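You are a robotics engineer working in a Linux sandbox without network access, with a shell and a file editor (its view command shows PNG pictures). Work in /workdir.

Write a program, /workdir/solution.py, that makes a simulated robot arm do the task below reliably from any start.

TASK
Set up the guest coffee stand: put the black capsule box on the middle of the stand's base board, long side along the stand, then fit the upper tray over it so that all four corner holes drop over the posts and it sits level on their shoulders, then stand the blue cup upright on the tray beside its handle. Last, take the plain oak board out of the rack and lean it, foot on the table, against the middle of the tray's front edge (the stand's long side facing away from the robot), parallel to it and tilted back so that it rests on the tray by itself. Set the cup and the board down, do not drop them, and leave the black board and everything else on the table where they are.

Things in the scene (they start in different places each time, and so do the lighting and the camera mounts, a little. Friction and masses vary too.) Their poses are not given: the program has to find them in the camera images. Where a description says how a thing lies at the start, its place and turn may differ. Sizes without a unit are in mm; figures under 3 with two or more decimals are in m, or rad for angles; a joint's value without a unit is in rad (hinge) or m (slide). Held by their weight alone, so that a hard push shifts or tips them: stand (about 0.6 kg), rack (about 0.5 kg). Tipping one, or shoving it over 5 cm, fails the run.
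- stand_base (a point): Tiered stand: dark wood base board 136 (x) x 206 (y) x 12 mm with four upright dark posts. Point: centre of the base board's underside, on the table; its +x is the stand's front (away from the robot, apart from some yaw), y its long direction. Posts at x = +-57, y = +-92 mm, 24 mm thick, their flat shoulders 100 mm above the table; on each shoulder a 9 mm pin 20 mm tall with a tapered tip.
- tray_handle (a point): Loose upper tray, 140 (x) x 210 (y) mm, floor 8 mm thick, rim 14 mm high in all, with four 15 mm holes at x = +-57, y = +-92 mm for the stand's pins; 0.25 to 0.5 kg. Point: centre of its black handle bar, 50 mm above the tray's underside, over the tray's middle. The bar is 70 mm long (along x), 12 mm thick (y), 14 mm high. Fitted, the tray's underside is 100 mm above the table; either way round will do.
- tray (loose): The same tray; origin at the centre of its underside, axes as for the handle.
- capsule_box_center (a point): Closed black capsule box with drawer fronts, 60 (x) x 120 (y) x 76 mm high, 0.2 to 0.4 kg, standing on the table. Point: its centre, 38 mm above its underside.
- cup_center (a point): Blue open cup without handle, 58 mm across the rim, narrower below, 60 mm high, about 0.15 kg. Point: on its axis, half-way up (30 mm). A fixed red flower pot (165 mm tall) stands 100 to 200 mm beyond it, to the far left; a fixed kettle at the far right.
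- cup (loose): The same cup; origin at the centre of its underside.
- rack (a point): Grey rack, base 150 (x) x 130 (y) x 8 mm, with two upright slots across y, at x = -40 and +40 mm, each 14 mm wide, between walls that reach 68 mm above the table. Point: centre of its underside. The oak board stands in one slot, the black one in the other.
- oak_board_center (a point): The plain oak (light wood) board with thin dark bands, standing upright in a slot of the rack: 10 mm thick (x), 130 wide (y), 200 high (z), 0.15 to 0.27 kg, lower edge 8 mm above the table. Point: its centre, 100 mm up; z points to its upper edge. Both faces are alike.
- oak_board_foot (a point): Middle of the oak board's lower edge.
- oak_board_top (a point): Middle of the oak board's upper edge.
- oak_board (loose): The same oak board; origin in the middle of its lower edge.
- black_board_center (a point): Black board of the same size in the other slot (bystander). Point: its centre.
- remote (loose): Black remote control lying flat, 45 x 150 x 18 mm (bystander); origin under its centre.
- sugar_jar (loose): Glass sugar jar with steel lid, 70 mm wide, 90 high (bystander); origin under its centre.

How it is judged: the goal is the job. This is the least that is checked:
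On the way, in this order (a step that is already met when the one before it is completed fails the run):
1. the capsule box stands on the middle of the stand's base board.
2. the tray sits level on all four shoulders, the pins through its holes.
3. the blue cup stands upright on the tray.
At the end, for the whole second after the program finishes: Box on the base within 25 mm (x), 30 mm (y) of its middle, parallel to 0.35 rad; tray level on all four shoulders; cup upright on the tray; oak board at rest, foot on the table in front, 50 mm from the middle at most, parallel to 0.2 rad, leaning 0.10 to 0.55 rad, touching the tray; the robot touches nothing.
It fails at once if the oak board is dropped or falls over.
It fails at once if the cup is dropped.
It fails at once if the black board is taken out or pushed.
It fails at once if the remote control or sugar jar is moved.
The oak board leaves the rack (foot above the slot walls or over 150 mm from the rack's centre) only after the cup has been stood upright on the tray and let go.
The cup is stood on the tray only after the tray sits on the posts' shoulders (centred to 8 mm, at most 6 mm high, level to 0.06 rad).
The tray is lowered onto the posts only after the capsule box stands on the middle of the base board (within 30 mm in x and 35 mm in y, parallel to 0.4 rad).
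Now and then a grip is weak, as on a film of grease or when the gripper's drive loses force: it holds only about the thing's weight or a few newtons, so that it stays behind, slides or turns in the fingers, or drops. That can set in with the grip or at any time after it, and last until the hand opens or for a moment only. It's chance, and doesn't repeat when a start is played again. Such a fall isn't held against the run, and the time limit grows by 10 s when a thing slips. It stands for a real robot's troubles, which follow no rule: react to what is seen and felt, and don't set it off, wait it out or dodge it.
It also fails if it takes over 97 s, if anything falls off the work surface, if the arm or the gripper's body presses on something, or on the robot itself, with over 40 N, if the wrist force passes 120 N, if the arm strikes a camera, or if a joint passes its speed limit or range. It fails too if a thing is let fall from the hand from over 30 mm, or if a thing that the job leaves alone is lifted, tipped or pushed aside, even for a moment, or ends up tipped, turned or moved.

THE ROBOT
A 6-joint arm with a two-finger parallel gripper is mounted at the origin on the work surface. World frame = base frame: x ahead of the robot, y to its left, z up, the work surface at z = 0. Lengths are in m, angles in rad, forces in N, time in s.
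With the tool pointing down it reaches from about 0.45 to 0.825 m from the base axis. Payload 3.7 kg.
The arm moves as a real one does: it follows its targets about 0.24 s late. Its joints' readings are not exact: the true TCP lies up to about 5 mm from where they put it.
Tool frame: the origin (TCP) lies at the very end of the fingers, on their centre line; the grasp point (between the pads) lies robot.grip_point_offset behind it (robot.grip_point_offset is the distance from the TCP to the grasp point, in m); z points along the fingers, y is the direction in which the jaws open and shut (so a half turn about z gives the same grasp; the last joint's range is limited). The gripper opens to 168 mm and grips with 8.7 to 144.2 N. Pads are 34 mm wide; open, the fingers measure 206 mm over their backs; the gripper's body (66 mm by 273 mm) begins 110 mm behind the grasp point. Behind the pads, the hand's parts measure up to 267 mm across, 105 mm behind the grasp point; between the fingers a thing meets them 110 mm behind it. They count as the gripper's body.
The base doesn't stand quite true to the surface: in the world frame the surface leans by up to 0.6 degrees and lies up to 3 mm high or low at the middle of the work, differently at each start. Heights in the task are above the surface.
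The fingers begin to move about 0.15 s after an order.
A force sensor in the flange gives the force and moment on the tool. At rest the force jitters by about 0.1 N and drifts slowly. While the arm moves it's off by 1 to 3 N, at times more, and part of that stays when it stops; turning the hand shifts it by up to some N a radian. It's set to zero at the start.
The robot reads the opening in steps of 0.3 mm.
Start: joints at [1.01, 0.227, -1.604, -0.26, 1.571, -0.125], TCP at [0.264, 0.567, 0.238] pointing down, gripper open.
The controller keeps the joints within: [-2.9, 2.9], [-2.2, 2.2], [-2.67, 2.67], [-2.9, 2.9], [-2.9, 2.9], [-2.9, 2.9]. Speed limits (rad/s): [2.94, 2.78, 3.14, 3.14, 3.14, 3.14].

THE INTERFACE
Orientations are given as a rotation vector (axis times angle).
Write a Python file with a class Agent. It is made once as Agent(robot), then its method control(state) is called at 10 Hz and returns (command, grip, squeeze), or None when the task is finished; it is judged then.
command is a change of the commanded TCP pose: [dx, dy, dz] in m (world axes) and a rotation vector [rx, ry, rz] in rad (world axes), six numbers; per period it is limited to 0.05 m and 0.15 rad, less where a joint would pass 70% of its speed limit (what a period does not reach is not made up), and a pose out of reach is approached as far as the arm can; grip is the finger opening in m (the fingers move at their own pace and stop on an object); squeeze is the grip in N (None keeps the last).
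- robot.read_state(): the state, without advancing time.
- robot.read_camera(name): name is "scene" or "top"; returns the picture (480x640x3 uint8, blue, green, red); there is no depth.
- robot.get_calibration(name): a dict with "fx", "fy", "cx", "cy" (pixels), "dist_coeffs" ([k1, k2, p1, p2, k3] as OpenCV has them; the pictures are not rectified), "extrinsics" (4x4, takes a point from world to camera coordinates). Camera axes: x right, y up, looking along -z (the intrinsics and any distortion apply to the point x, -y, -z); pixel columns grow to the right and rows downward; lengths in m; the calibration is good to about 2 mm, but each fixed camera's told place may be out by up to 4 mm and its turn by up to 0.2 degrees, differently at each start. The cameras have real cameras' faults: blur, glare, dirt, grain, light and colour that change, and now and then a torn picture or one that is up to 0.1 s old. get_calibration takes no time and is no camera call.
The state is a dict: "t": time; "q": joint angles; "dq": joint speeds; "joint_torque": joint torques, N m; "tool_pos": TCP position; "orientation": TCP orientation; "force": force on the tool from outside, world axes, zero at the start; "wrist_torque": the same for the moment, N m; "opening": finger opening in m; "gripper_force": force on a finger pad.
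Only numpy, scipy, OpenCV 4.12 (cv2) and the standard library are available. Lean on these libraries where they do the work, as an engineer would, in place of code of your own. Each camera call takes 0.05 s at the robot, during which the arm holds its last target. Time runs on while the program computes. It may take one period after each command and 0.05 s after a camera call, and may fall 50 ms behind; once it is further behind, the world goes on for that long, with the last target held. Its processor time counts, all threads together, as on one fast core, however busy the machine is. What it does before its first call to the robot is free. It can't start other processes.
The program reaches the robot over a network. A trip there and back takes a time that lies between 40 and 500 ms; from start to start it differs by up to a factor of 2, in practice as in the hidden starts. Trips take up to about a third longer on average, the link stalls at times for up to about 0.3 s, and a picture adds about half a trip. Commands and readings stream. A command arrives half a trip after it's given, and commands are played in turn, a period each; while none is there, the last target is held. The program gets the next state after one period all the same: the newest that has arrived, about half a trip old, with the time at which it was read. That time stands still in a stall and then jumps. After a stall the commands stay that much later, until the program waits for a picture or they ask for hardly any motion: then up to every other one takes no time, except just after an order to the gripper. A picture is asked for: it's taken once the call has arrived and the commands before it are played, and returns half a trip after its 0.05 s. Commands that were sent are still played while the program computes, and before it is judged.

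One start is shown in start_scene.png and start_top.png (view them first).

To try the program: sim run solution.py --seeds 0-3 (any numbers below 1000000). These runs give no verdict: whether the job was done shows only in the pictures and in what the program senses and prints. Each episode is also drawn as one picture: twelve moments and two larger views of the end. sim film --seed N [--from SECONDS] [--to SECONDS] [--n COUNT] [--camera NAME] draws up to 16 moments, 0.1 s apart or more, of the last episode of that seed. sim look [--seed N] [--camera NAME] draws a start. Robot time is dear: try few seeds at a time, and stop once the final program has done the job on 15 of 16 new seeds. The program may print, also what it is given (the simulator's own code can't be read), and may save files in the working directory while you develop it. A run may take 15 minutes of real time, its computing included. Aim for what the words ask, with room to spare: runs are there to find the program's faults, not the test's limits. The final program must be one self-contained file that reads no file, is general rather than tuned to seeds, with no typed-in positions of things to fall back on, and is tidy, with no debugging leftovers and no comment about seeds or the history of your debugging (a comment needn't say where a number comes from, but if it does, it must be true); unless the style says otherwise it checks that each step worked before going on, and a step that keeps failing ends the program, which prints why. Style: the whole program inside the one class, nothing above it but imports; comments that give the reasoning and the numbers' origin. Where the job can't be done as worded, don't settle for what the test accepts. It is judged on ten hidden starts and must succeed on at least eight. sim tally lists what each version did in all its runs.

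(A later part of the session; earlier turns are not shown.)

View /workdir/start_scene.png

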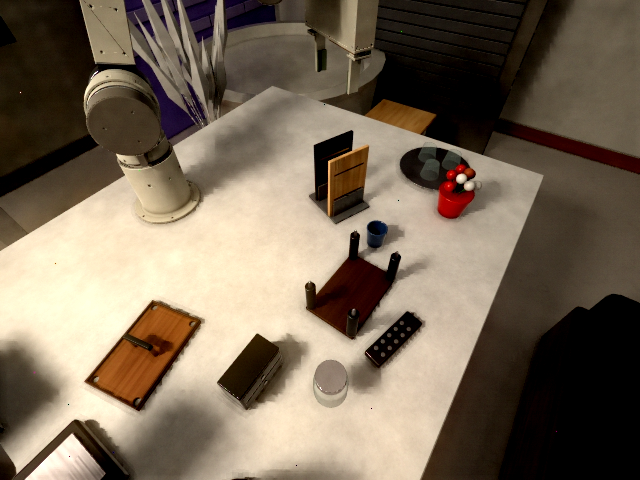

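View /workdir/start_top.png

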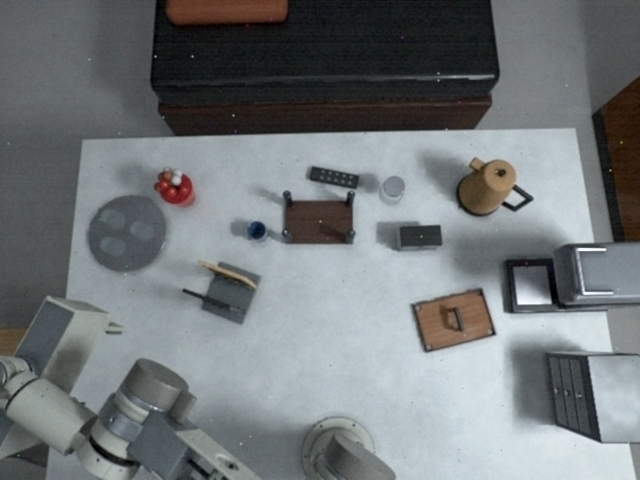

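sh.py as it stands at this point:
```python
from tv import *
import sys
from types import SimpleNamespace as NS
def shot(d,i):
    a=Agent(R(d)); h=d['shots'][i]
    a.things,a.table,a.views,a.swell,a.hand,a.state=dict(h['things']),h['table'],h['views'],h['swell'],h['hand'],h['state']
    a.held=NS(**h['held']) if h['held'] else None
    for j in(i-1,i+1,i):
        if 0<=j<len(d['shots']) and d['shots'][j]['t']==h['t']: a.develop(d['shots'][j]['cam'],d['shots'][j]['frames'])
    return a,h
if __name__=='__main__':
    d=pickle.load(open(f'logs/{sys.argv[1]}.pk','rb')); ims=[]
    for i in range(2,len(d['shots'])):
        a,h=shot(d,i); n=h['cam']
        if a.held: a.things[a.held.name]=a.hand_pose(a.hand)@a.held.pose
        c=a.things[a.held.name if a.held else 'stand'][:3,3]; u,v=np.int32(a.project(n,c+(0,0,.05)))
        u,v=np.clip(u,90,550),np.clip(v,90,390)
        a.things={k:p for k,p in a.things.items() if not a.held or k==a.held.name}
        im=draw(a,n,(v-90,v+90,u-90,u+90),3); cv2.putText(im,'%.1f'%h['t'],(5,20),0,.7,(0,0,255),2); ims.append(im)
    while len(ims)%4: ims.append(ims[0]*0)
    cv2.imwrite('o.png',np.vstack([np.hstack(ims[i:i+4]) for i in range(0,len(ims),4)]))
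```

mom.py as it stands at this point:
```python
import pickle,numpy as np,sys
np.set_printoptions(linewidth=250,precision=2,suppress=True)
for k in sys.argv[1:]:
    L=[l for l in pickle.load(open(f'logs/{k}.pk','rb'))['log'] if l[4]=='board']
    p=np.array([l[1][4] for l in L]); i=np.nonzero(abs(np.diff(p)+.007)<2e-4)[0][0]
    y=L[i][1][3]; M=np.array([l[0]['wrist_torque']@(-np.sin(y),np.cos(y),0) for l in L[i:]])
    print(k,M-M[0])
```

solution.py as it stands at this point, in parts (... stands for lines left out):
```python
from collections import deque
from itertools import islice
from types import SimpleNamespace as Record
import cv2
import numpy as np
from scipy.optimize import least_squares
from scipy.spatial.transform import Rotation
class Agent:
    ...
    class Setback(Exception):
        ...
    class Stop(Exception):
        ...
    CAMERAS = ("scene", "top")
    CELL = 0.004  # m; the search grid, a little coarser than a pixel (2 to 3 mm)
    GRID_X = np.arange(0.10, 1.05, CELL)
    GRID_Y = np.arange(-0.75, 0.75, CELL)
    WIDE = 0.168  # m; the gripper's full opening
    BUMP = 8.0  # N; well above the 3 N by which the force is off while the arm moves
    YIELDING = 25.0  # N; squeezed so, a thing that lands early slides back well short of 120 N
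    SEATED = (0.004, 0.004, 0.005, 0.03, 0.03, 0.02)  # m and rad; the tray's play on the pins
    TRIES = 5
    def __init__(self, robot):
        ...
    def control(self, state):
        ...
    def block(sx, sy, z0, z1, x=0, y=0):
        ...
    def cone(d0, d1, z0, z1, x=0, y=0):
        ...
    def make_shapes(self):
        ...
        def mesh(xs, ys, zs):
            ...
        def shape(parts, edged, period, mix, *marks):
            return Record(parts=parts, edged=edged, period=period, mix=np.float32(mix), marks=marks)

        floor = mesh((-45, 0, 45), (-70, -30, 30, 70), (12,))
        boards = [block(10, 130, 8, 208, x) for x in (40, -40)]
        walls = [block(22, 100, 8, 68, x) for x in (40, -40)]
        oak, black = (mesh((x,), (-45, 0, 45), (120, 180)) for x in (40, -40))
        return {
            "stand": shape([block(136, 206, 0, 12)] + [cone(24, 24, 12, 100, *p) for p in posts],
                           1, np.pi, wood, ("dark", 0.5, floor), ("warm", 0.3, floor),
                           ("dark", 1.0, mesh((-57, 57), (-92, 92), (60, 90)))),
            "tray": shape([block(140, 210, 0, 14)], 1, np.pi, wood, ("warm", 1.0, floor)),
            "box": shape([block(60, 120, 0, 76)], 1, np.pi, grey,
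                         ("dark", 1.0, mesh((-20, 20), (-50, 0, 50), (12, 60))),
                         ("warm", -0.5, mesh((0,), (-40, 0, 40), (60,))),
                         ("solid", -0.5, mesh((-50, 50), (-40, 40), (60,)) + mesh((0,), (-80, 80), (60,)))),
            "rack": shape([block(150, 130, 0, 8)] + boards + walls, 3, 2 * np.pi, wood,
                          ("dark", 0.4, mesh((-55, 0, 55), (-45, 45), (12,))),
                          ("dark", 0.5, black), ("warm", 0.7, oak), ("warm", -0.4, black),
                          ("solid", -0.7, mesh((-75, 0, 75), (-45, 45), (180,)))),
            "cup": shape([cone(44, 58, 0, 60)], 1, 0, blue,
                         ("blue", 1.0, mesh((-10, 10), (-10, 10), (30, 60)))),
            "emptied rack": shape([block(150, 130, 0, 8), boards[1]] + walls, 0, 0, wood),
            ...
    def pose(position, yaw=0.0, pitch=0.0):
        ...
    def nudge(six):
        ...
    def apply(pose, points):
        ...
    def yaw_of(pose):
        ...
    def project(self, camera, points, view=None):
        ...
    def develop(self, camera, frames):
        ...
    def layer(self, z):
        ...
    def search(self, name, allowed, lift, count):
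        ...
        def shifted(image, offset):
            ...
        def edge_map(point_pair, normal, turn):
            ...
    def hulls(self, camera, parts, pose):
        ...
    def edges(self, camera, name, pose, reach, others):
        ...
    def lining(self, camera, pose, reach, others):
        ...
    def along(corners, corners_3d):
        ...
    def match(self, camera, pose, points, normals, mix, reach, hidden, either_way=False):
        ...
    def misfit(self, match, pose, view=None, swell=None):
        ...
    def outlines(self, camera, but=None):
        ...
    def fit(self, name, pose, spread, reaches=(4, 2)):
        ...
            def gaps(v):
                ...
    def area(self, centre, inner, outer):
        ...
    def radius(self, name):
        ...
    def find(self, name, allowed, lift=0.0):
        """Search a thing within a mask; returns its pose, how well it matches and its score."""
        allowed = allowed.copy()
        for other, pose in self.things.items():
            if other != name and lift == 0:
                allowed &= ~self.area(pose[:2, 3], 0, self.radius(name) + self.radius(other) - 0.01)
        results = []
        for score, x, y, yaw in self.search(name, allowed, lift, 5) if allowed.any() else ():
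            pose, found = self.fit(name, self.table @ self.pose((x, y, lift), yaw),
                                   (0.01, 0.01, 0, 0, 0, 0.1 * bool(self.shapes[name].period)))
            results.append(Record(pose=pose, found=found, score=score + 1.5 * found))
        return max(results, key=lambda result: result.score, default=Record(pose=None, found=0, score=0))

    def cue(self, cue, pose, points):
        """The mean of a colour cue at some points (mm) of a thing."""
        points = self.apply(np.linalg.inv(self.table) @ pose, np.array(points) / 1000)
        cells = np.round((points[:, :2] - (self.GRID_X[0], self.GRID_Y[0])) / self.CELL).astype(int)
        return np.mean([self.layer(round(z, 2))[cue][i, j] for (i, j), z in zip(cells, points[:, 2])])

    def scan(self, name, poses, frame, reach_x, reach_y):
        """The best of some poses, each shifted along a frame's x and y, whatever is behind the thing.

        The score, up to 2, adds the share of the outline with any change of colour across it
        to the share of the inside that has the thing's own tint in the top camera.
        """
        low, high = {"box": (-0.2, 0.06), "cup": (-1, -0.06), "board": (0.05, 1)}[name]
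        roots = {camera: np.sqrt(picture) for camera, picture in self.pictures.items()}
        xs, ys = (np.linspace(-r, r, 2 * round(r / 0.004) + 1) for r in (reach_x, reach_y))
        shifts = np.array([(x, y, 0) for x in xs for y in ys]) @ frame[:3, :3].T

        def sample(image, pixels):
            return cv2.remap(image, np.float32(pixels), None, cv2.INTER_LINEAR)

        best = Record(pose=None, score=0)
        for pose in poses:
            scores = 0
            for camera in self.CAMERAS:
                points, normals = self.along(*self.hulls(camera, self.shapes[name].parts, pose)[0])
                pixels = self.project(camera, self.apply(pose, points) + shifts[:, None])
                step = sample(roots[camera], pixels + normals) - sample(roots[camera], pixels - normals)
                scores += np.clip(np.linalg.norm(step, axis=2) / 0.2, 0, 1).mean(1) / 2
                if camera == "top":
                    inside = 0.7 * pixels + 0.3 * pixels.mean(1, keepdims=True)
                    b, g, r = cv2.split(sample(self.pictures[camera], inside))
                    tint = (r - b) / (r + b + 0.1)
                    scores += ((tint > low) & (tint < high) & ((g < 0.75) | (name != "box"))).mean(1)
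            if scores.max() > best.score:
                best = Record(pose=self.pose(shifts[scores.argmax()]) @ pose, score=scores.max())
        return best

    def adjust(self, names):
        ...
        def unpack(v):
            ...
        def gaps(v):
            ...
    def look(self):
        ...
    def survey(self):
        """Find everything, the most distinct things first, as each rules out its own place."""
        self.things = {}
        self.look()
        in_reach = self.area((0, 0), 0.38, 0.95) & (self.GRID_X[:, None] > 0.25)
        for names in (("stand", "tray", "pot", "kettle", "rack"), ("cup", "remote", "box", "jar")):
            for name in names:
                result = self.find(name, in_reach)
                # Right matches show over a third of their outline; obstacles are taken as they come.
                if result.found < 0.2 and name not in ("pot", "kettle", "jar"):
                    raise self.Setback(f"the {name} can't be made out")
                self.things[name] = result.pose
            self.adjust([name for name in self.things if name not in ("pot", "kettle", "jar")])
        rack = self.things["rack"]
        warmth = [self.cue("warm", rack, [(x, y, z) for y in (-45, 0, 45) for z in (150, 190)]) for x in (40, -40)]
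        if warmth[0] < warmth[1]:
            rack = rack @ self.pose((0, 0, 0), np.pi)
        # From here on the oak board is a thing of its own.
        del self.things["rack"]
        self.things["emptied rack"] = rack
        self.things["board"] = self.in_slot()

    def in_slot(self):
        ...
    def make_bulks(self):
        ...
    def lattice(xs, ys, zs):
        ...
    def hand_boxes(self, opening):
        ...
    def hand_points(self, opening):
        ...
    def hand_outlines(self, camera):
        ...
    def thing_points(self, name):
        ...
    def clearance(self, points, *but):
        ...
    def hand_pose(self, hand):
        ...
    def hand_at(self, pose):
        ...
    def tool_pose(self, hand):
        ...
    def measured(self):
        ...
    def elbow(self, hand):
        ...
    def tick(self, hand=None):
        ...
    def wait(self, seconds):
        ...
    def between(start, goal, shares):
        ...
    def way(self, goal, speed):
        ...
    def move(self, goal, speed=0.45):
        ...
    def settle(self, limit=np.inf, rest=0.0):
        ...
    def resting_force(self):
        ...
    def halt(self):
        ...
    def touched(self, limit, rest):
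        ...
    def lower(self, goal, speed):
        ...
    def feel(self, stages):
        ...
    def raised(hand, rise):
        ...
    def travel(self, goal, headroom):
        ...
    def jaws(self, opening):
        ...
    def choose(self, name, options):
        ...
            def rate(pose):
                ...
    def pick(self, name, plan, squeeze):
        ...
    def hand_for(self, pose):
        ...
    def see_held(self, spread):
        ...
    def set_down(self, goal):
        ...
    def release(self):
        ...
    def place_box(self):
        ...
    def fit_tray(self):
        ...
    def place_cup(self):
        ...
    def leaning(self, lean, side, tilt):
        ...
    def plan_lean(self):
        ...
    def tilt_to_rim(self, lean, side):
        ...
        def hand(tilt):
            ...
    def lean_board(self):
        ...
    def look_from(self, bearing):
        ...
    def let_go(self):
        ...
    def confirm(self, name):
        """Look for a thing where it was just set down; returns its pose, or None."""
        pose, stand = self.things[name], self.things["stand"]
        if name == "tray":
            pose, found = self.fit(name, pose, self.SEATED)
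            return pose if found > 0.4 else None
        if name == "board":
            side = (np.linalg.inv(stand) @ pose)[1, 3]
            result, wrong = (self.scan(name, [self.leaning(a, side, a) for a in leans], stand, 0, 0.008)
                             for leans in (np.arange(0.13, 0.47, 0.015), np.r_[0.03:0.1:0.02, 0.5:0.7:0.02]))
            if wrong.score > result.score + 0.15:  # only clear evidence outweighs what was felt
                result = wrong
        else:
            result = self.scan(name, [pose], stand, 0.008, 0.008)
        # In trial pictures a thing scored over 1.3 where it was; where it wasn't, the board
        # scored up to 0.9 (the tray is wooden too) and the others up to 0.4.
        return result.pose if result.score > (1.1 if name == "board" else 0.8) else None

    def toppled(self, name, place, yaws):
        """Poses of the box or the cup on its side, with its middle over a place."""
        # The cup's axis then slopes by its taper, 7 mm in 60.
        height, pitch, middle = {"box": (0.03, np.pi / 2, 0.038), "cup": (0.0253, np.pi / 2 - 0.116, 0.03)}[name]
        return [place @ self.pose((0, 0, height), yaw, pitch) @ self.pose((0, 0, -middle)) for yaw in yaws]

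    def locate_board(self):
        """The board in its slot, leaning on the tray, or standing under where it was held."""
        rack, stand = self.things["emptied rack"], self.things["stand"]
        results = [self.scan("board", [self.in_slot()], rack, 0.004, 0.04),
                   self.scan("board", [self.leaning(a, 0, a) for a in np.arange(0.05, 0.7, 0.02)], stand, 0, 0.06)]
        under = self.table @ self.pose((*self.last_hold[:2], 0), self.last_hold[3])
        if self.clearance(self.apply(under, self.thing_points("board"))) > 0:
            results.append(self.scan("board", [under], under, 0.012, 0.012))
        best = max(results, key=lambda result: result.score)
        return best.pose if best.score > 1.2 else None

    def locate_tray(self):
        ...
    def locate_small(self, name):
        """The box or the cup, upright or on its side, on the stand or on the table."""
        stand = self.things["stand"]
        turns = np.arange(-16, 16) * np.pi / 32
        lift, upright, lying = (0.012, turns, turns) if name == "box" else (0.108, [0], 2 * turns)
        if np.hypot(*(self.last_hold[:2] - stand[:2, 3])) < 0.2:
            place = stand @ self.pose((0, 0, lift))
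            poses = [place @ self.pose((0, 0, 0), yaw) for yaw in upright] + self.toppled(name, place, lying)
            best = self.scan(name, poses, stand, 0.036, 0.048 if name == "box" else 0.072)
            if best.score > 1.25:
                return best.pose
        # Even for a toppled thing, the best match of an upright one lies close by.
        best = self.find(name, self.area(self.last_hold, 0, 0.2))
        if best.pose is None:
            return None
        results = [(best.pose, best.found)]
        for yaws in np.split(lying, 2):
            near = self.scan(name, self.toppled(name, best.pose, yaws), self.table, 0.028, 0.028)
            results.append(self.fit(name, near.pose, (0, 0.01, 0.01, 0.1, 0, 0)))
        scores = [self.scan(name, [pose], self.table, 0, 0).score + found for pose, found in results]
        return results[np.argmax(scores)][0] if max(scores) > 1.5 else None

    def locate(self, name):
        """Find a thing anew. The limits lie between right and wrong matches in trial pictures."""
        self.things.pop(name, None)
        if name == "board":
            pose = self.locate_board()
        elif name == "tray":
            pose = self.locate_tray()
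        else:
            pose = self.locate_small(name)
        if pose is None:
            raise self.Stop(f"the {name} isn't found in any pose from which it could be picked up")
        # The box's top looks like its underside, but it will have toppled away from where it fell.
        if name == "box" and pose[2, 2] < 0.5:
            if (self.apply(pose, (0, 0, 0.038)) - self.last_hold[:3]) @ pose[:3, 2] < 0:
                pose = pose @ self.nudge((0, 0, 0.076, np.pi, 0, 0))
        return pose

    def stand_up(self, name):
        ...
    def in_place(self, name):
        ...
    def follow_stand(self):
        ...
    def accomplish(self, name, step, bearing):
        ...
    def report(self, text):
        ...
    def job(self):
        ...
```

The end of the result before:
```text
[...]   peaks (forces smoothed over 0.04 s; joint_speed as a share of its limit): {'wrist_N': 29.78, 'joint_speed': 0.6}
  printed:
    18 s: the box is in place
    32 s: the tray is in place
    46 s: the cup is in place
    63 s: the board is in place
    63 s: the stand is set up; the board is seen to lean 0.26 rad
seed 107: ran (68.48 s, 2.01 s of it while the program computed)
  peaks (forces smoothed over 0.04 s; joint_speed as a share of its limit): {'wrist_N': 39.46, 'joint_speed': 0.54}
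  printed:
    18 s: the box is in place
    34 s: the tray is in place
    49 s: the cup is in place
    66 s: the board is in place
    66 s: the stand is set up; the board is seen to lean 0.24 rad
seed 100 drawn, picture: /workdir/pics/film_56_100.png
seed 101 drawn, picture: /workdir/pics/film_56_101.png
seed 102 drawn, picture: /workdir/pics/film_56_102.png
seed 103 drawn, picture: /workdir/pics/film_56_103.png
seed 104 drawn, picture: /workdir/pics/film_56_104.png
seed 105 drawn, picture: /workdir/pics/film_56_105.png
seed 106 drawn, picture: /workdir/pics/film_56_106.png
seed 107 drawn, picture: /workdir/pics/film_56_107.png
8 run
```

```bash
cd /workdir; sim run solution.py --seeds 108-115 | grep -v -e printed -e 'is in place'; sim tally | tail -4; python3 - <<'E'
import cv2,numpy as np,glob
for n,r in enumerate((range(100,108),range(108,116))):
    ims=[cv2.imread(glob.glob(f'/workdir/pics/film_*_{i}.png')[0])[675:] for i in r]
    ims=[cv2.resize(np.hstack([i[70:320,130:450],i[70:320,780:1100]]),None,fx=1.5,fy=1.5,interpolation=cv2.INTER_CUBIC) for i in ims]
    cv2.imwrite(f'/workdir/o{n}.png',np.vstack([np.hstack(ims[i:i+2]) for i in range(0,8,2)]))
E
```

View /workdir/o0.png

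View /workdir/o1.png

```text
seed 108: ran (67.86 s, 1.9 s of it while the program computed)
  peaks (forces smoothed over 0.04 s; joint_speed as a share of its limit): {'wrist_N': 24.02, 'joint_speed': 0.58}
    65 s: the stand is set up; the board is seen to lean 0.25 rad
seed 109: ran (65.83 s, 1.82 s of it while the program computed)
  peaks (forces smoothed over 0.04 s; joint_speed as a share of its limit): {'wrist_N': 50.98, 'joint_speed': 0.56}
    63 s: the stand is set up; the board is seen to lean 0.28 rad
seed 110: ran (64.18 s, 1.27 s of it while the program computed)
  peaks (forces smoothed over 0.04 s; joint_speed as a share of its limit): {'wrist_N': 21.9, 'joint_speed': 0.55}
    62 s: the stand is set up; the board is seen to lean 0.25 rad
seed 111: ran (62.78 s, 1.68 s of it while the program computed)
  peaks (forces smoothed over 0.04 s; joint_speed as a share of its limit): {'wrist_N': 35.99, 'joint_speed': 0.57}
    61 s: the stand is set up; the board is seen to lean 0.25 rad
seed 112: ran (64.64 s, 1.63 s of it while the program computed)
  peaks (forces smoothed over 0.04 s; joint_speed as a share of its limit): {'wrist_N': 47.16, 'joint_speed': 0.52}
    62 s: the stand is set up; the board is seen to lean 0.24 rad
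seed 113: ran (77.93 s, 1.97 s of it while the program computed)
  peaks (forces smoothed over 0.04 s; joint_speed as a share of its limit): {'wrist_N': 40.92, 'joint_speed': 0.54}
    22 s: the grip on the tray is weak
    75 s: the stand is set up; the board is seen to lean 0.25 rad
seed 114: ran (78.48 s, 2.33 s of it while the program computed)
  peaks (forces smoothed over 0.04 s; joint_speed as a share of its limit): {'wrist_N': 22.86, 'joint_speed': 0.58}
    10 s: the grip on the box is weak
    76 s: the stand is set up; the board is seen to lean 0.27 rad
seed 115: ran (49.5 s, 2.51 s of it while the program computed)
  peaks (forces smoothed over 0.04 s; joint_speed as a share of its limit): {'wrist_N': 18.64, 'joint_speed': 0.57}
    47 s: stopped: the cup isn't found in any pose from which it could be picked up
seed 108 drawn, picture: /workdir/pics/film_64_108.png
seed 109 drawn, picture: /workdir/pics/film_64_109.png
seed 110 drawn, picture: /workdir/pics/film_64_110.png
seed 111 drawn, picture: /workdir/pics/film_64_111.png
seed 112 drawn, picture: /workdir/pics/film_64_112.png
seed 113 drawn, picture: /workdir/pics/film_64_113.png
seed 114 drawn, picture: /workdir/pics/film_64_114.png
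seed 115 drawn, picture: /workdir/pics/film_64_115.png
8 run
version 8, dev.py: 3 runs, on seeds 4-6; peak wrist force 51 N, highest fall 152 mm, largest shift of a thing to be left alone 0 mm
version 9, dev.py: 2 runs, on seeds 15-16; peak wrist force 122 N, highest fall 177 mm, largest shift of a thing to be left alone 0 mm
version 10, dev.py: 2 runs, on seeds 15-16; peak wrist force 48 N, highest fall 52 mm, largest shift of a thing to be left alone 0 mm
version 11, solution.py as it stands: 16 runs, on seeds 100-115; peak wrist force 51 N, highest fall 0 mm, largest shift of a thing to be left alone 0 mm
```

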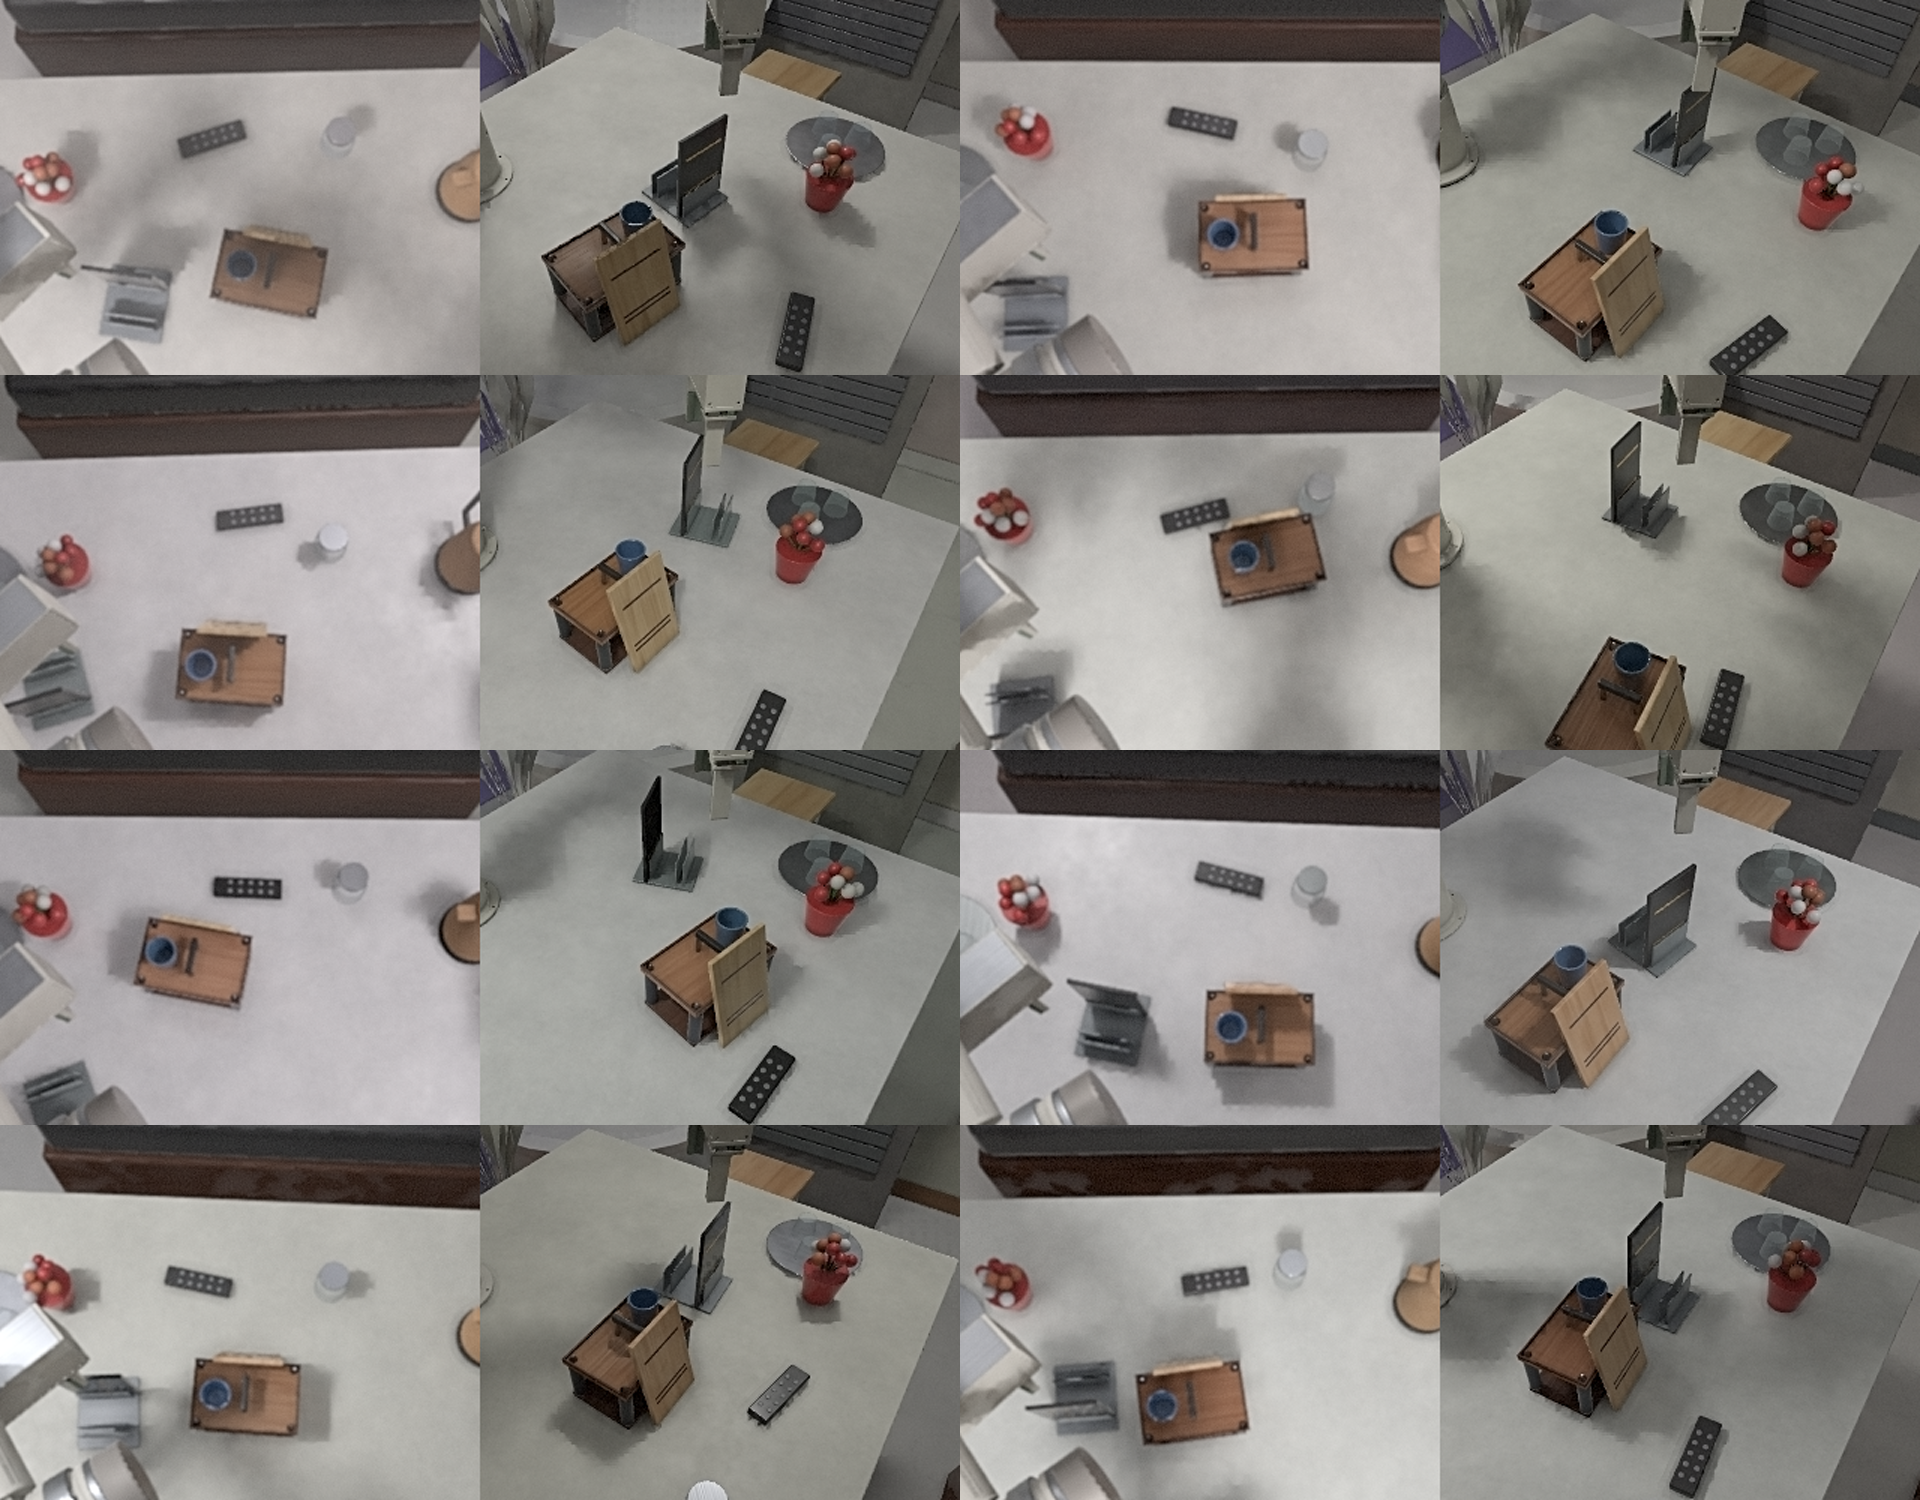

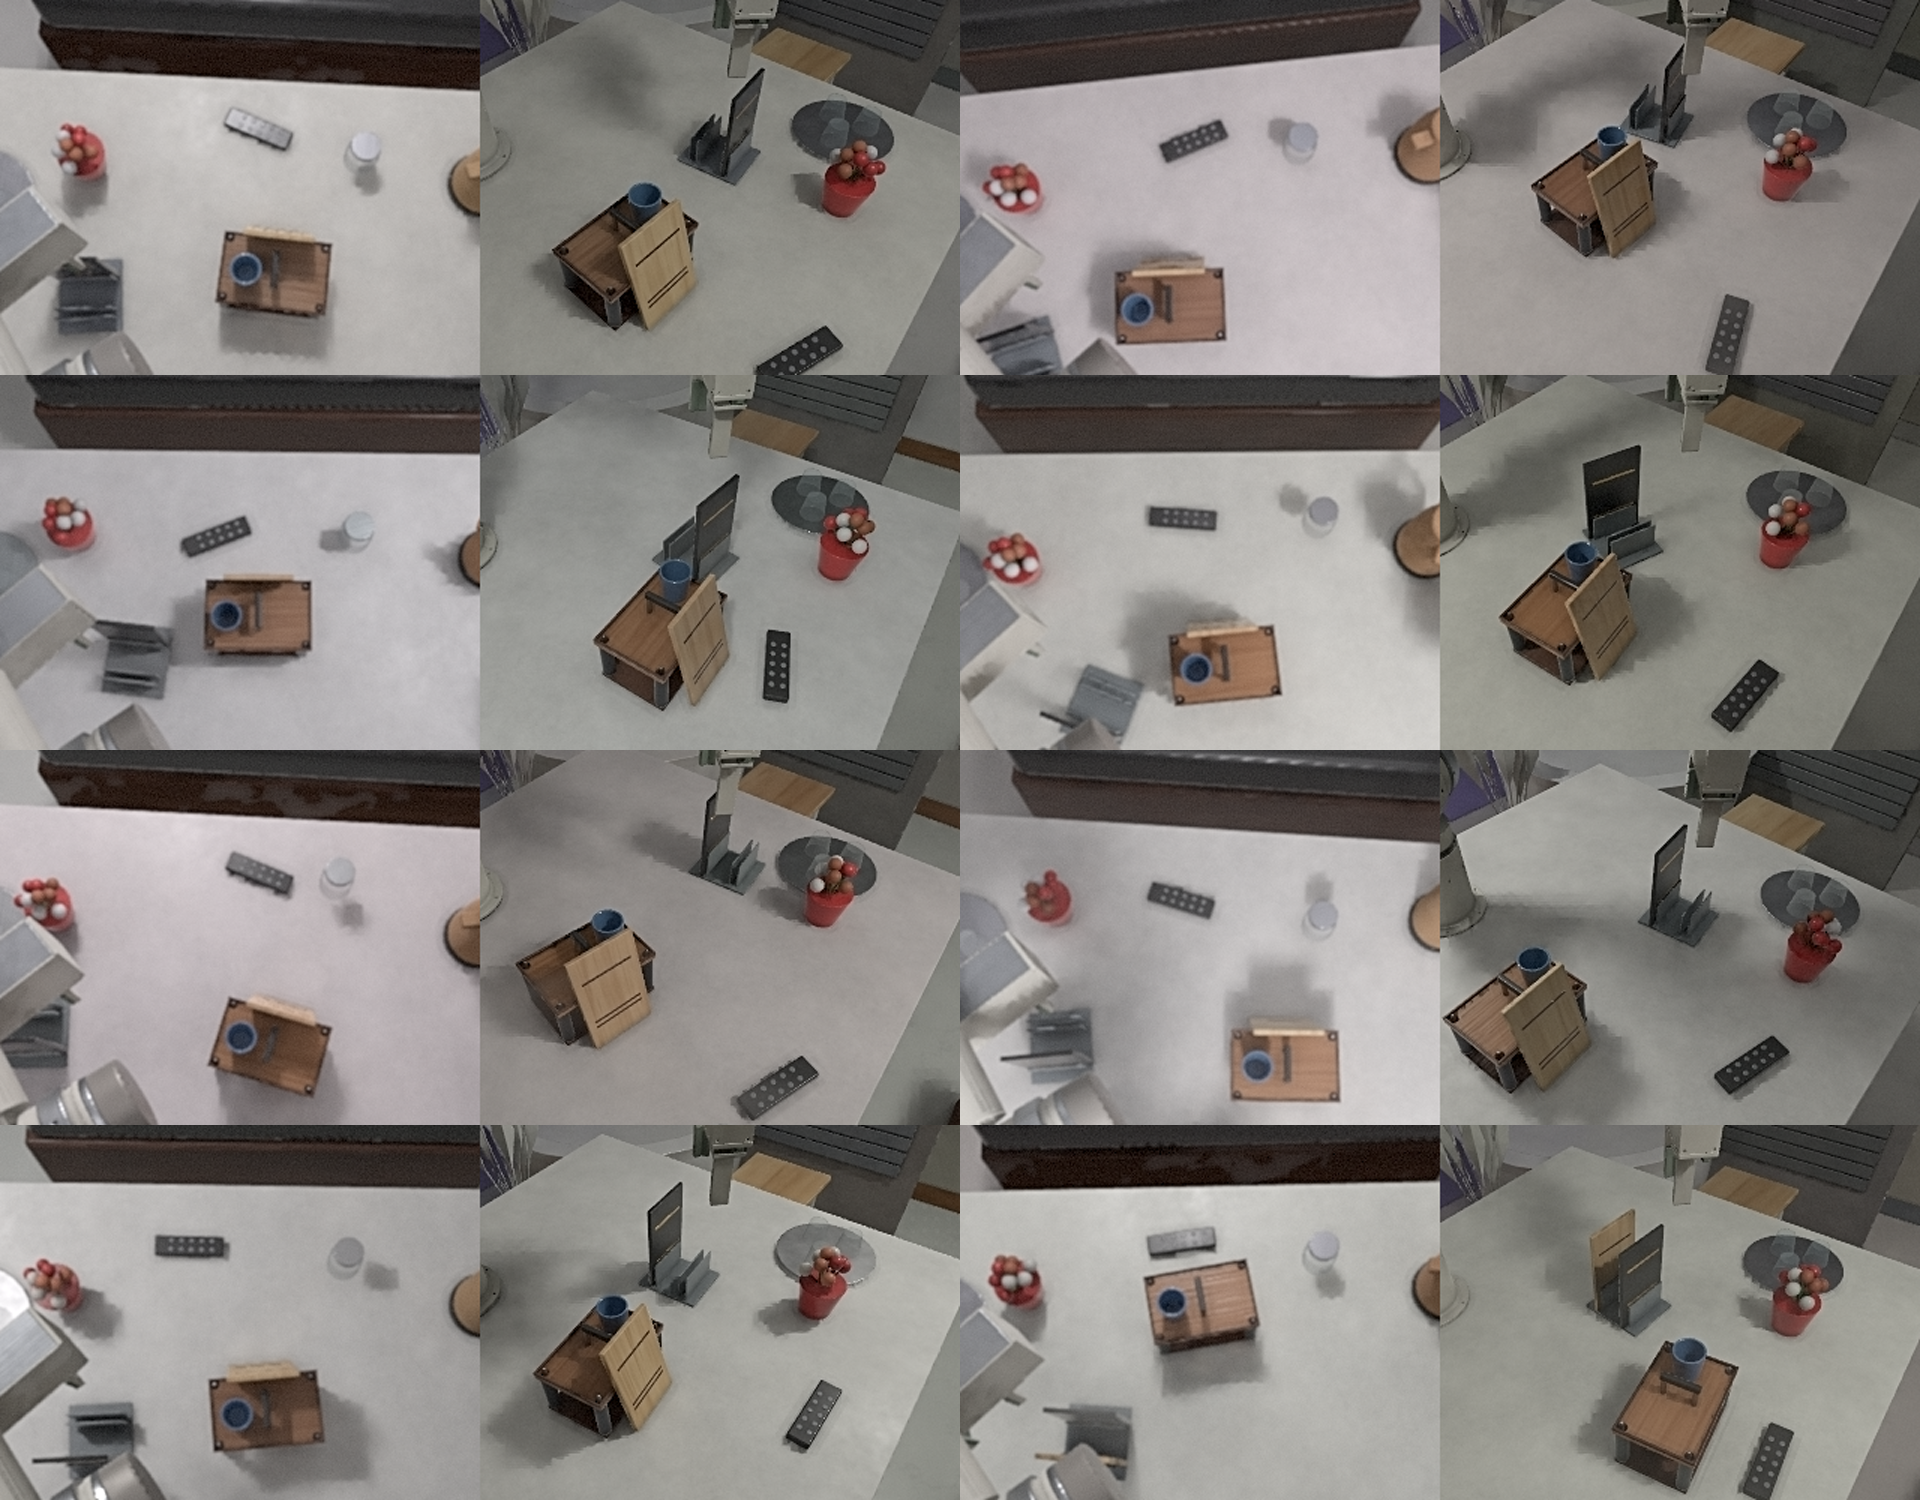

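```bash
cd /workdir; cp solution.py v4.py; cat v4.py devtail.py > dev.py; sim run dev.py --seeds 115 | tee /tmp/r.txt; k=$(grep -o 'key [0-9]*' /tmp/r.txt | cut -d' ' -f2); M=v4 python3 sh.py $k
```

View /workdir/o.png

```text
seed 115: ran (48.07 s, 1.88 s of it while the program computed)
  peaks (forces smoothed over 0.04 s; joint_speed as a share of its limit): {'wrist_N': 29.39, 'joint_speed': 0.57}
  printed:
    17 s: the box is in place
    33 s: the tray is in place
    45 s: stopped: the cup isn't found in any pose from which it could be picked up
    key 28747 end 45.3
seed 115 drawn, picture: /workdir/pics/film_65_115.png
1 run
```

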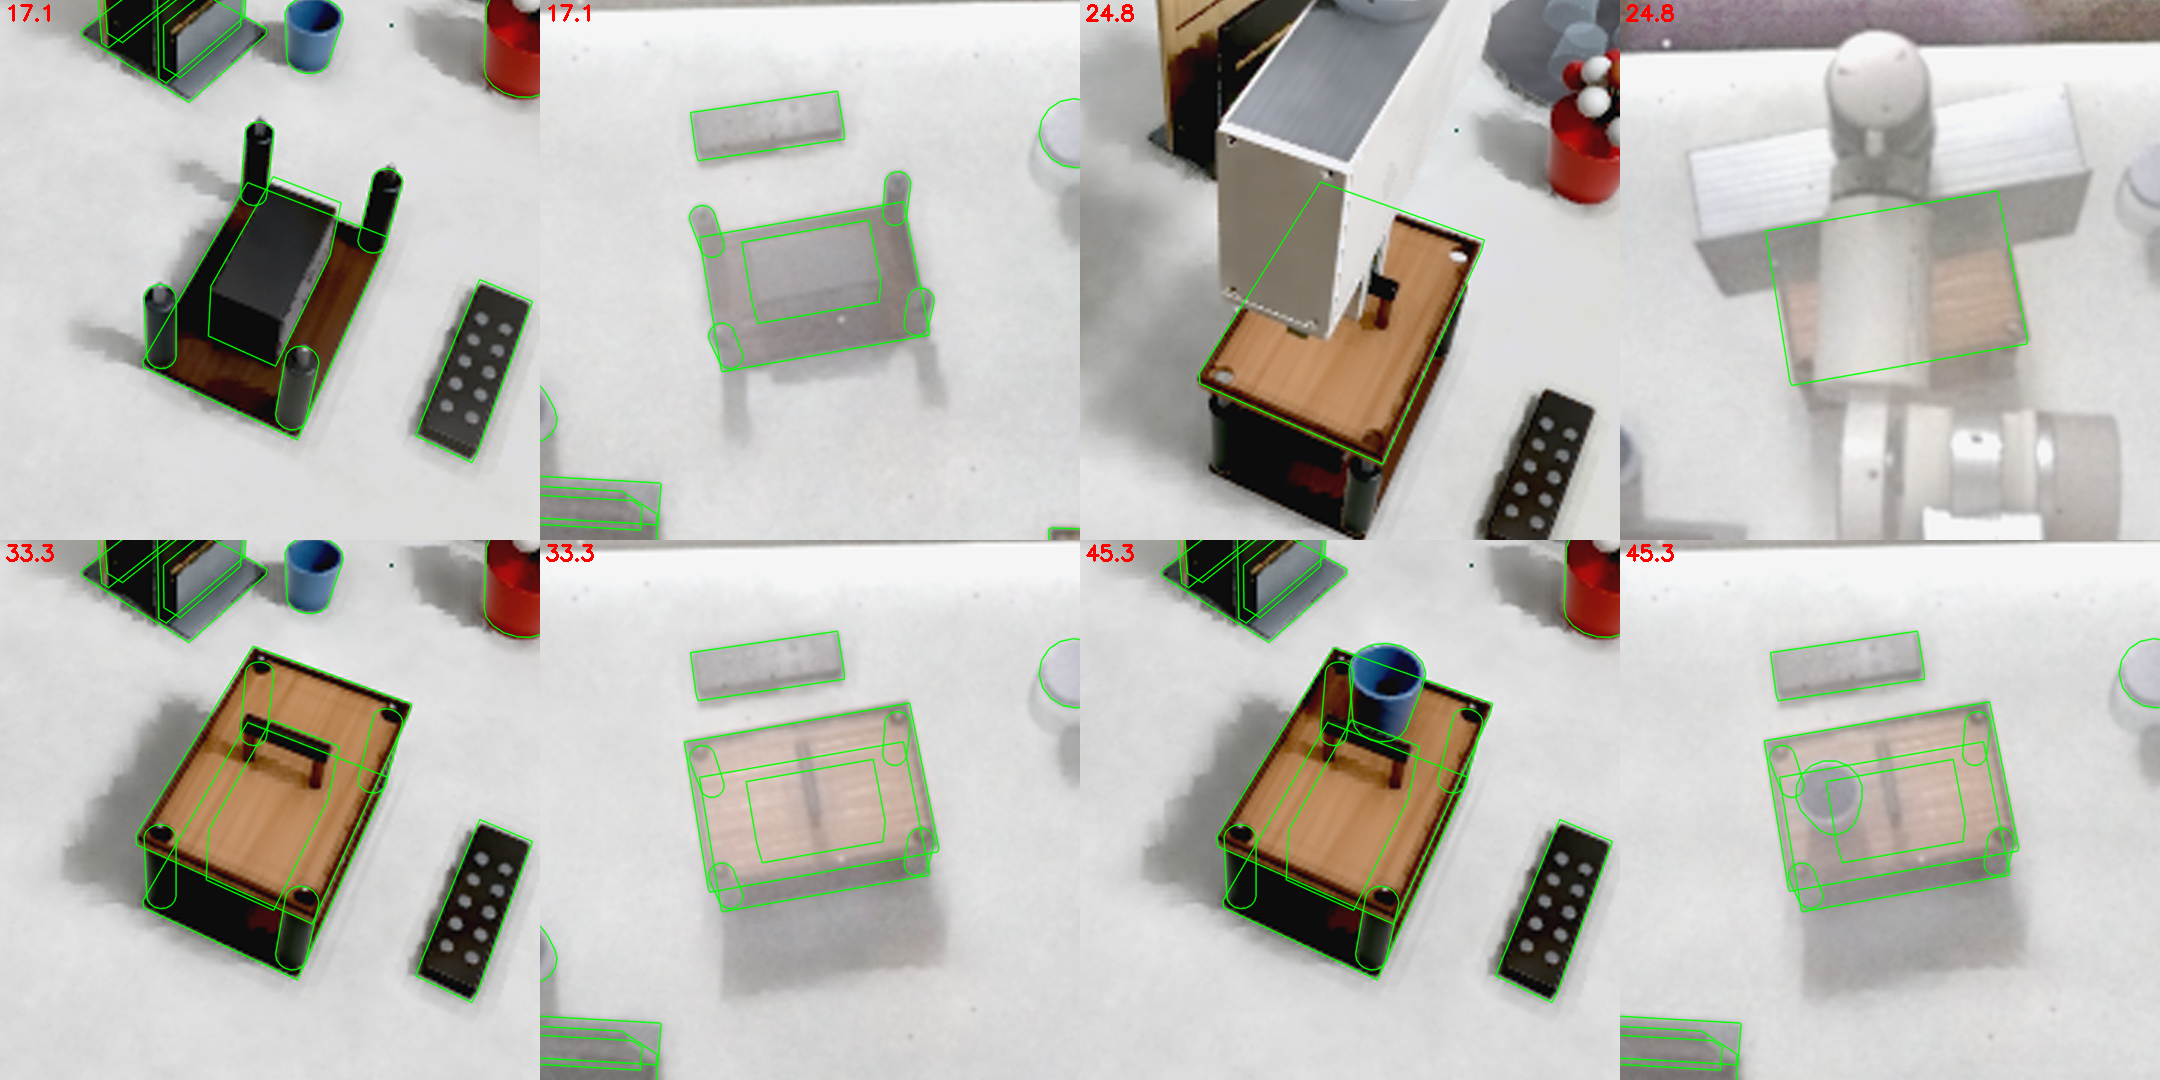

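```bash
cd /workdir; python3 - <<'E'
s=open('solution.py').read()
def rep(a,b):
    global s
    assert s.count(a)==1,a
    s=s.replace(a,b)
rep('''        to the share of the inside that has the thing's own tint in the top camera.
''','''        to the share of the inside that has the thing's own tint. Glare can wash out either
        camera, so the better one counts for the tint; but in dim light the scene camera shows
        everything dark as black, so there it says nothing about the box.
''')
rep('''            scores = 0
            for camera in self.CAMERAS:
''','''            scores, tinted = 0, 0
            for camera in self.CAMERAS:
''')
rep('''                if camera == "top":
''','''                if camera == "top" or name != "box":
''')
rep('''                    scores += ((tint > low) & (tint < high) & ((g < 0.75) | (name != "box"))).mean(1)
''','''                    right = (tint > low) & (tint < high) & ((g < 0.85) | (name != "box"))
                    tinted = np.maximum(tinted, right.mean(1))
            scores += tinted
''')
open('v5.py','w').write(s)
E
cat > ver4.py <<'E'
from sh import *
for k in sys.argv[1:]:
    d=pickle.load(open(f'logs/{k}.pk','rb')); S=d['shots']
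    idx=[i for i in range(2,len(S)) if S[i]['cam']=='top' and not S[i]['held']]
    def pick(name,z): return [i for i in idx if name in S[i]['things'] and z(S[i]['things'])]
    near=lambda n,r: lambda t: np.hypot(*(t[n][:2,3]-t['stand'][:2,3]))<r
    out=k
    for name,r in(('box',.02),('cup',.08),('board',.13)):
        I=pick(name,near(name,r))
        if not I: continue
        i=I[0]; a,h=shot(d,i); j=max([1]+[q for q in idx if q<i]); b,_=shot(d,j); b.things,b.table,b.views,b.swell=dict(a.things),a.table,a.views,a.swell
        st=a.things['stand']
        def sc(x):
            if name=='board':
                side=(np.linalg.inv(st)@a.things[name])[1,3]; r=x.scan(name,[x.leaning(l,side,l) for l in np.arange(.13,.47,.015)],st,0,.008); w=x.scan(name,[x.leaning(l,side,l) for l in np.r_[0.03:0.1:0.02, 0.5:0.7:0.02]],st,0,.008)
                return '%.2f(l%.2f w%.2f)'%(r.score,np.arccos(r.pose[2,2]),w.score)
            return '%.2f'%x.scan(name,[a.things[name]],st,.008,.008).score
        out+=f' | {name} {sc(a)} absent {sc(b)}'
        if name=='board': out+=' slot %.2f absent %.2f'%tuple(x.scan(name,[x.in_slot()],x.things['emptied rack'],.004,.04).score for x in(b,a))
    print(out)
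E
M=v5 python3 ver4.py 28747 60449 81302 17936 38672 9879 88176 86792 7602 2472 64327 15241 38207 25952 51503 66144
```

```text
28747 | box 1.56 absent 0.70 | cup 1.44 absent 0.27
60449 | box 1.47 absent 0.32 | cup 1.63 absent 0.24 | board 1.74(l0.19 w1.45) absent 0.96(l0.38 w0.85) slot 1.75 absent 0.43
81302 | box 1.74 absent 0.35 | cup 1.68 absent 0.38 | board 1.88(l0.39 w1.62) absent 1.16(l0.18 w1.06) slot 1.79 absent 0.61
17936 | box 1.83 absent 0.30 | cup 1.78 absent 0.31 | board 1.88(l0.28 w1.34) absent 0.93(l0.28 w1.09) slot 1.56 absent 0.44
38672 | box 1.58 absent 0.29 | cup 1.73 absent 0.32 | board 1.84(l0.26 w1.35) absent 1.36(l0.20 w1.13) slot 1.75 absent 0.67
9879 | box 1.32 absent 0.17 | cup 1.62 absent 0.33 | board 1.82(l0.26 w1.51) absent 0.94(l0.16 w1.02) slot 1.63 absent 0.89
88176 | box 1.66 absent 0.32 | cup 1.88 absent 0.37 | board 1.87(l0.27 w1.36) absent 1.12(l0.17 w1.03) slot 1.79 absent 0.60
86792 | box 1.57 absent 0.35 | cup 1.85 absent 0.38 | board 1.92(l0.26 w1.35) absent 0.98(l0.25 w1.18) slot 1.52 absent 0.58
7602 | box 1.64 absent 0.28 | cup 1.72 absent 0.31 | board 1.84(l0.27 w1.34) absent 1.04(l0.19 w0.97) slot 1.70 absent 0.51
2472 | box 1.34 absent 0.21 | cup 1.64 absent 0.31 | board 1.57(l0.30 w1.46) absent 0.98(l0.33 w0.98) slot 1.76 absent 0.70
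64327 | box 1.51 absent 0.21 | cup 1.87 absent 0.37 | board 1.94(l0.27 w1.70) absent 1.00(l0.15 w1.17) slot 1.51 absent 0.35
15241 | box 1.57 absent 0.30 | cup 1.80 absent 0.30 | board 1.82(l0.27 w1.33) absent 0.91(l0.24 w1.02) slot 1.75 absent 0.43
38207 | box 1.59 absent 0.33 | cup 1.65 absent 0.37 | board 1.79(l0.28 w1.52) absent 1.20(l0.22 w1.05) slot 1.53 absent 0.58
25952 | box 1.55 absent 0.38 | cup 1.76 absent 0.34 | board 1.79(l0.25 w1.57) absent 1.14(l0.16 w1.10) slot 1.65 absent 0.61
51503 | box 1.51 absent 0.45 | cup 1.82 absent 0.27 | board 1.92(l0.24 w1.67) absent 0.88(l0.13 w1.03) slot 1.32 absent 0.40
66144 | box 1.60 absent 0.26 | cup 1.80 absent 0.35 | board 1.92(l0.22 w1.41) absent 0.95(l0.16 w0.93) slot 1.77 absent 0.75
```

```bash
cd /workdir; python3 - <<'E'
s=open('v5.py').read()
def rep(a,b):
    global s
    assert s.count(a)==1,a
    s=s.replace(a,b)
def cut(a,b,new):
    global s
    i=s.index(a); j=s.index(b,i); s=s[:i]+new+s[j:]
cut("        # In trial pictures a thing scored","    def toppled",'''        # In trial pictures the box and the cup scored over 1.3 where they were and up to 0.7 where
        # they weren't; the board over 1.55 and up to 1.4, as the tray behind it is wooden too.
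        return result.pose if result.score > (1.45 if name == "board" else 0.95) else None

''')
cut("        results = [self.scan(\"board\", [self.in_slot()]","        under =",'''        best = self.scan("board", [self.in_slot()], rack, 0.004, 0.04)
        if best.score > 1.1:
            return best.pose
        results = [self.scan("board", [self.leaning(a, 0, a) for a in np.arange(0.05, 0.7, 0.02)], stand, 0, 0.06)]
''')
rep("return best.pose if best.score > 1.2 else None","return best.pose if best.score > 1.45 else None")
cut("        if np.hypot(*(self.last_hold[:2] - stand","    def locate(",'''        results = []
        if np.hypot(*(self.last_hold[:2] - stand[:2, 3])) < 0.2:
            place = stand @ self.pose((0, 0, lift))
            poses = [place @ self.pose((0, 0, 0), yaw) for yaw in upright] + self.toppled(name, place, lying)
            results.append(self.scan(name, poses, stand, 0.036, 0.048 if name == "box" else 0.072))
        # Even for a toppled thing, the best match of an upright one lies close by.
        near = self.find(name, self.area(self.last_hold, 0, 0.2))
        if near.pose is not None:
            fits = [(near.pose, near.found)]
            for yaws in np.split(lying, 2):
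                rough = self.scan(name, self.toppled(name, near.pose, yaws), self.table, 0.028, 0.028)
                fits.append(self.fit(name, rough.pose, (0, 0.01, 0.01, 0.1, 0, 0)))
            rated = [(self.scan(name, [pose], self.table, 0, 0), found) for pose, found in fits]
            result, found = max(rated, key=lambda pair: pair[0].score + pair[1])
            if found > 0.35:
                results.append(result)
        best = max(results, key=lambda result: result.score, default=None)
        return best.pose if best and best.score > 1.25 else None

''')
open('v5.py','w').write(s)
E
cat > ver5.py <<'E'
from sh import *
for k in sys.argv[1:]:
    d=pickle.load(open(f'logs/{k}.pk','rb')); S=d['shots']
    idx=[i for i in range(2,len(S)) if S[i]['cam']=='top' and not S[i]['held']]
    near=lambda n,r,t: n in t and np.hypot(*(t[n][:2,3]-t['stand'][:2,3]))<r
    out=k
    for name,r in(('box',.02),('cup',.08),('board',.13)):
        I=[i for i in idx if near(name,r,S[i]['things'])]
        if not I: continue
        i=I[0]; j=max([1]+[q for q in idx if q<i]); a,_=shot(d,i); b,_=shot(d,j)
        old=(S[j]['things'] if j>1 else None)
        if j==1:
            b.table,b.views,b.swell=a.table,a.views,a.swell; b.things=dict(a.things); truth=[l for l in d['log'] if l[4]=='box'][0][1][:3]
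        else: truth=old[name][:3,3] if name in old else None
        for x,tr,tag in((a,a.things[name][:3,3],'goal'),(b,truth,'start')):
            if tr is None: continue
            x.last_hold=np.r_[tr,0,0]
            try: p=x.locate(name); out+=' | %s %s %d%s'%(name,tag,np.hypot(*(p[:2,3]-tr[:2]))*1000,'' if p[2,2]>.5 else ' LYING')
            except x.Stop: out+=f' | {name} {tag} NONE'
    print(out)
E
M=v5 python3 ver5.py 28747 60449 81302 17936 38672 9879 88176 86792 7602 2472 64327 51503 66144 15241 25952; awk 'length>120' v5.py
```

```text
28747 | box goal 3 | box start 0 | cup goal 3 | cup start 0
60449 | box goal 5 | box start 0 | cup goal 4 | cup start 5 | board goal 4 | board start 3
81302 | box goal 0 | box start 0 | cup goal 3 | cup start 2 | board goal 17 | board start 3
17936 | box goal 0 | box start 0 | cup goal 3 | cup start 0 | board goal 3 | board start 3
38672 | box goal 0 | box start 0 | cup goal 4 | cup start 0 | board goal 4 | board start 3
9879 | box goal 44 LYING | box start 0 | cup goal 9 | cup start 0 | board goal 3 | board start 0
88176 | box goal 4 | box start 0 | cup goal 4 | cup start 0 | board goal 0 | board start 0
86792 | box goal 4 | box start 0 | cup goal 3 | cup start 0 | board goal 0 | board start 3
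7602 | box goal 0 | box start 0 | cup goal 8 | cup start 0 | board goal 8 | board start 3
2472 | box goal 120 LYING | box start 0 | cup goal 1 | cup start 1 | board goal 4 | board start 0
64327 | box goal 5 | box start 0 | cup goal 4 | cup start 0 | board goal 0 | board start 7
51503 | box goal 5 | box start 3 | cup goal 4 | cup start 0 | board goal 4 | board start 0
66144 | box goal 5 | box start 0 | cup goal 3 | cup start 0 | board goal 4 | board start 0
15241 | box goal 5 | box start 9 | cup goal 1 | cup start NONE | board goal 0 | board start 3
25952 | box goal 3 | box start 2 | cup goal 3 | cup start 2 | board goal 2 | board start 3
```

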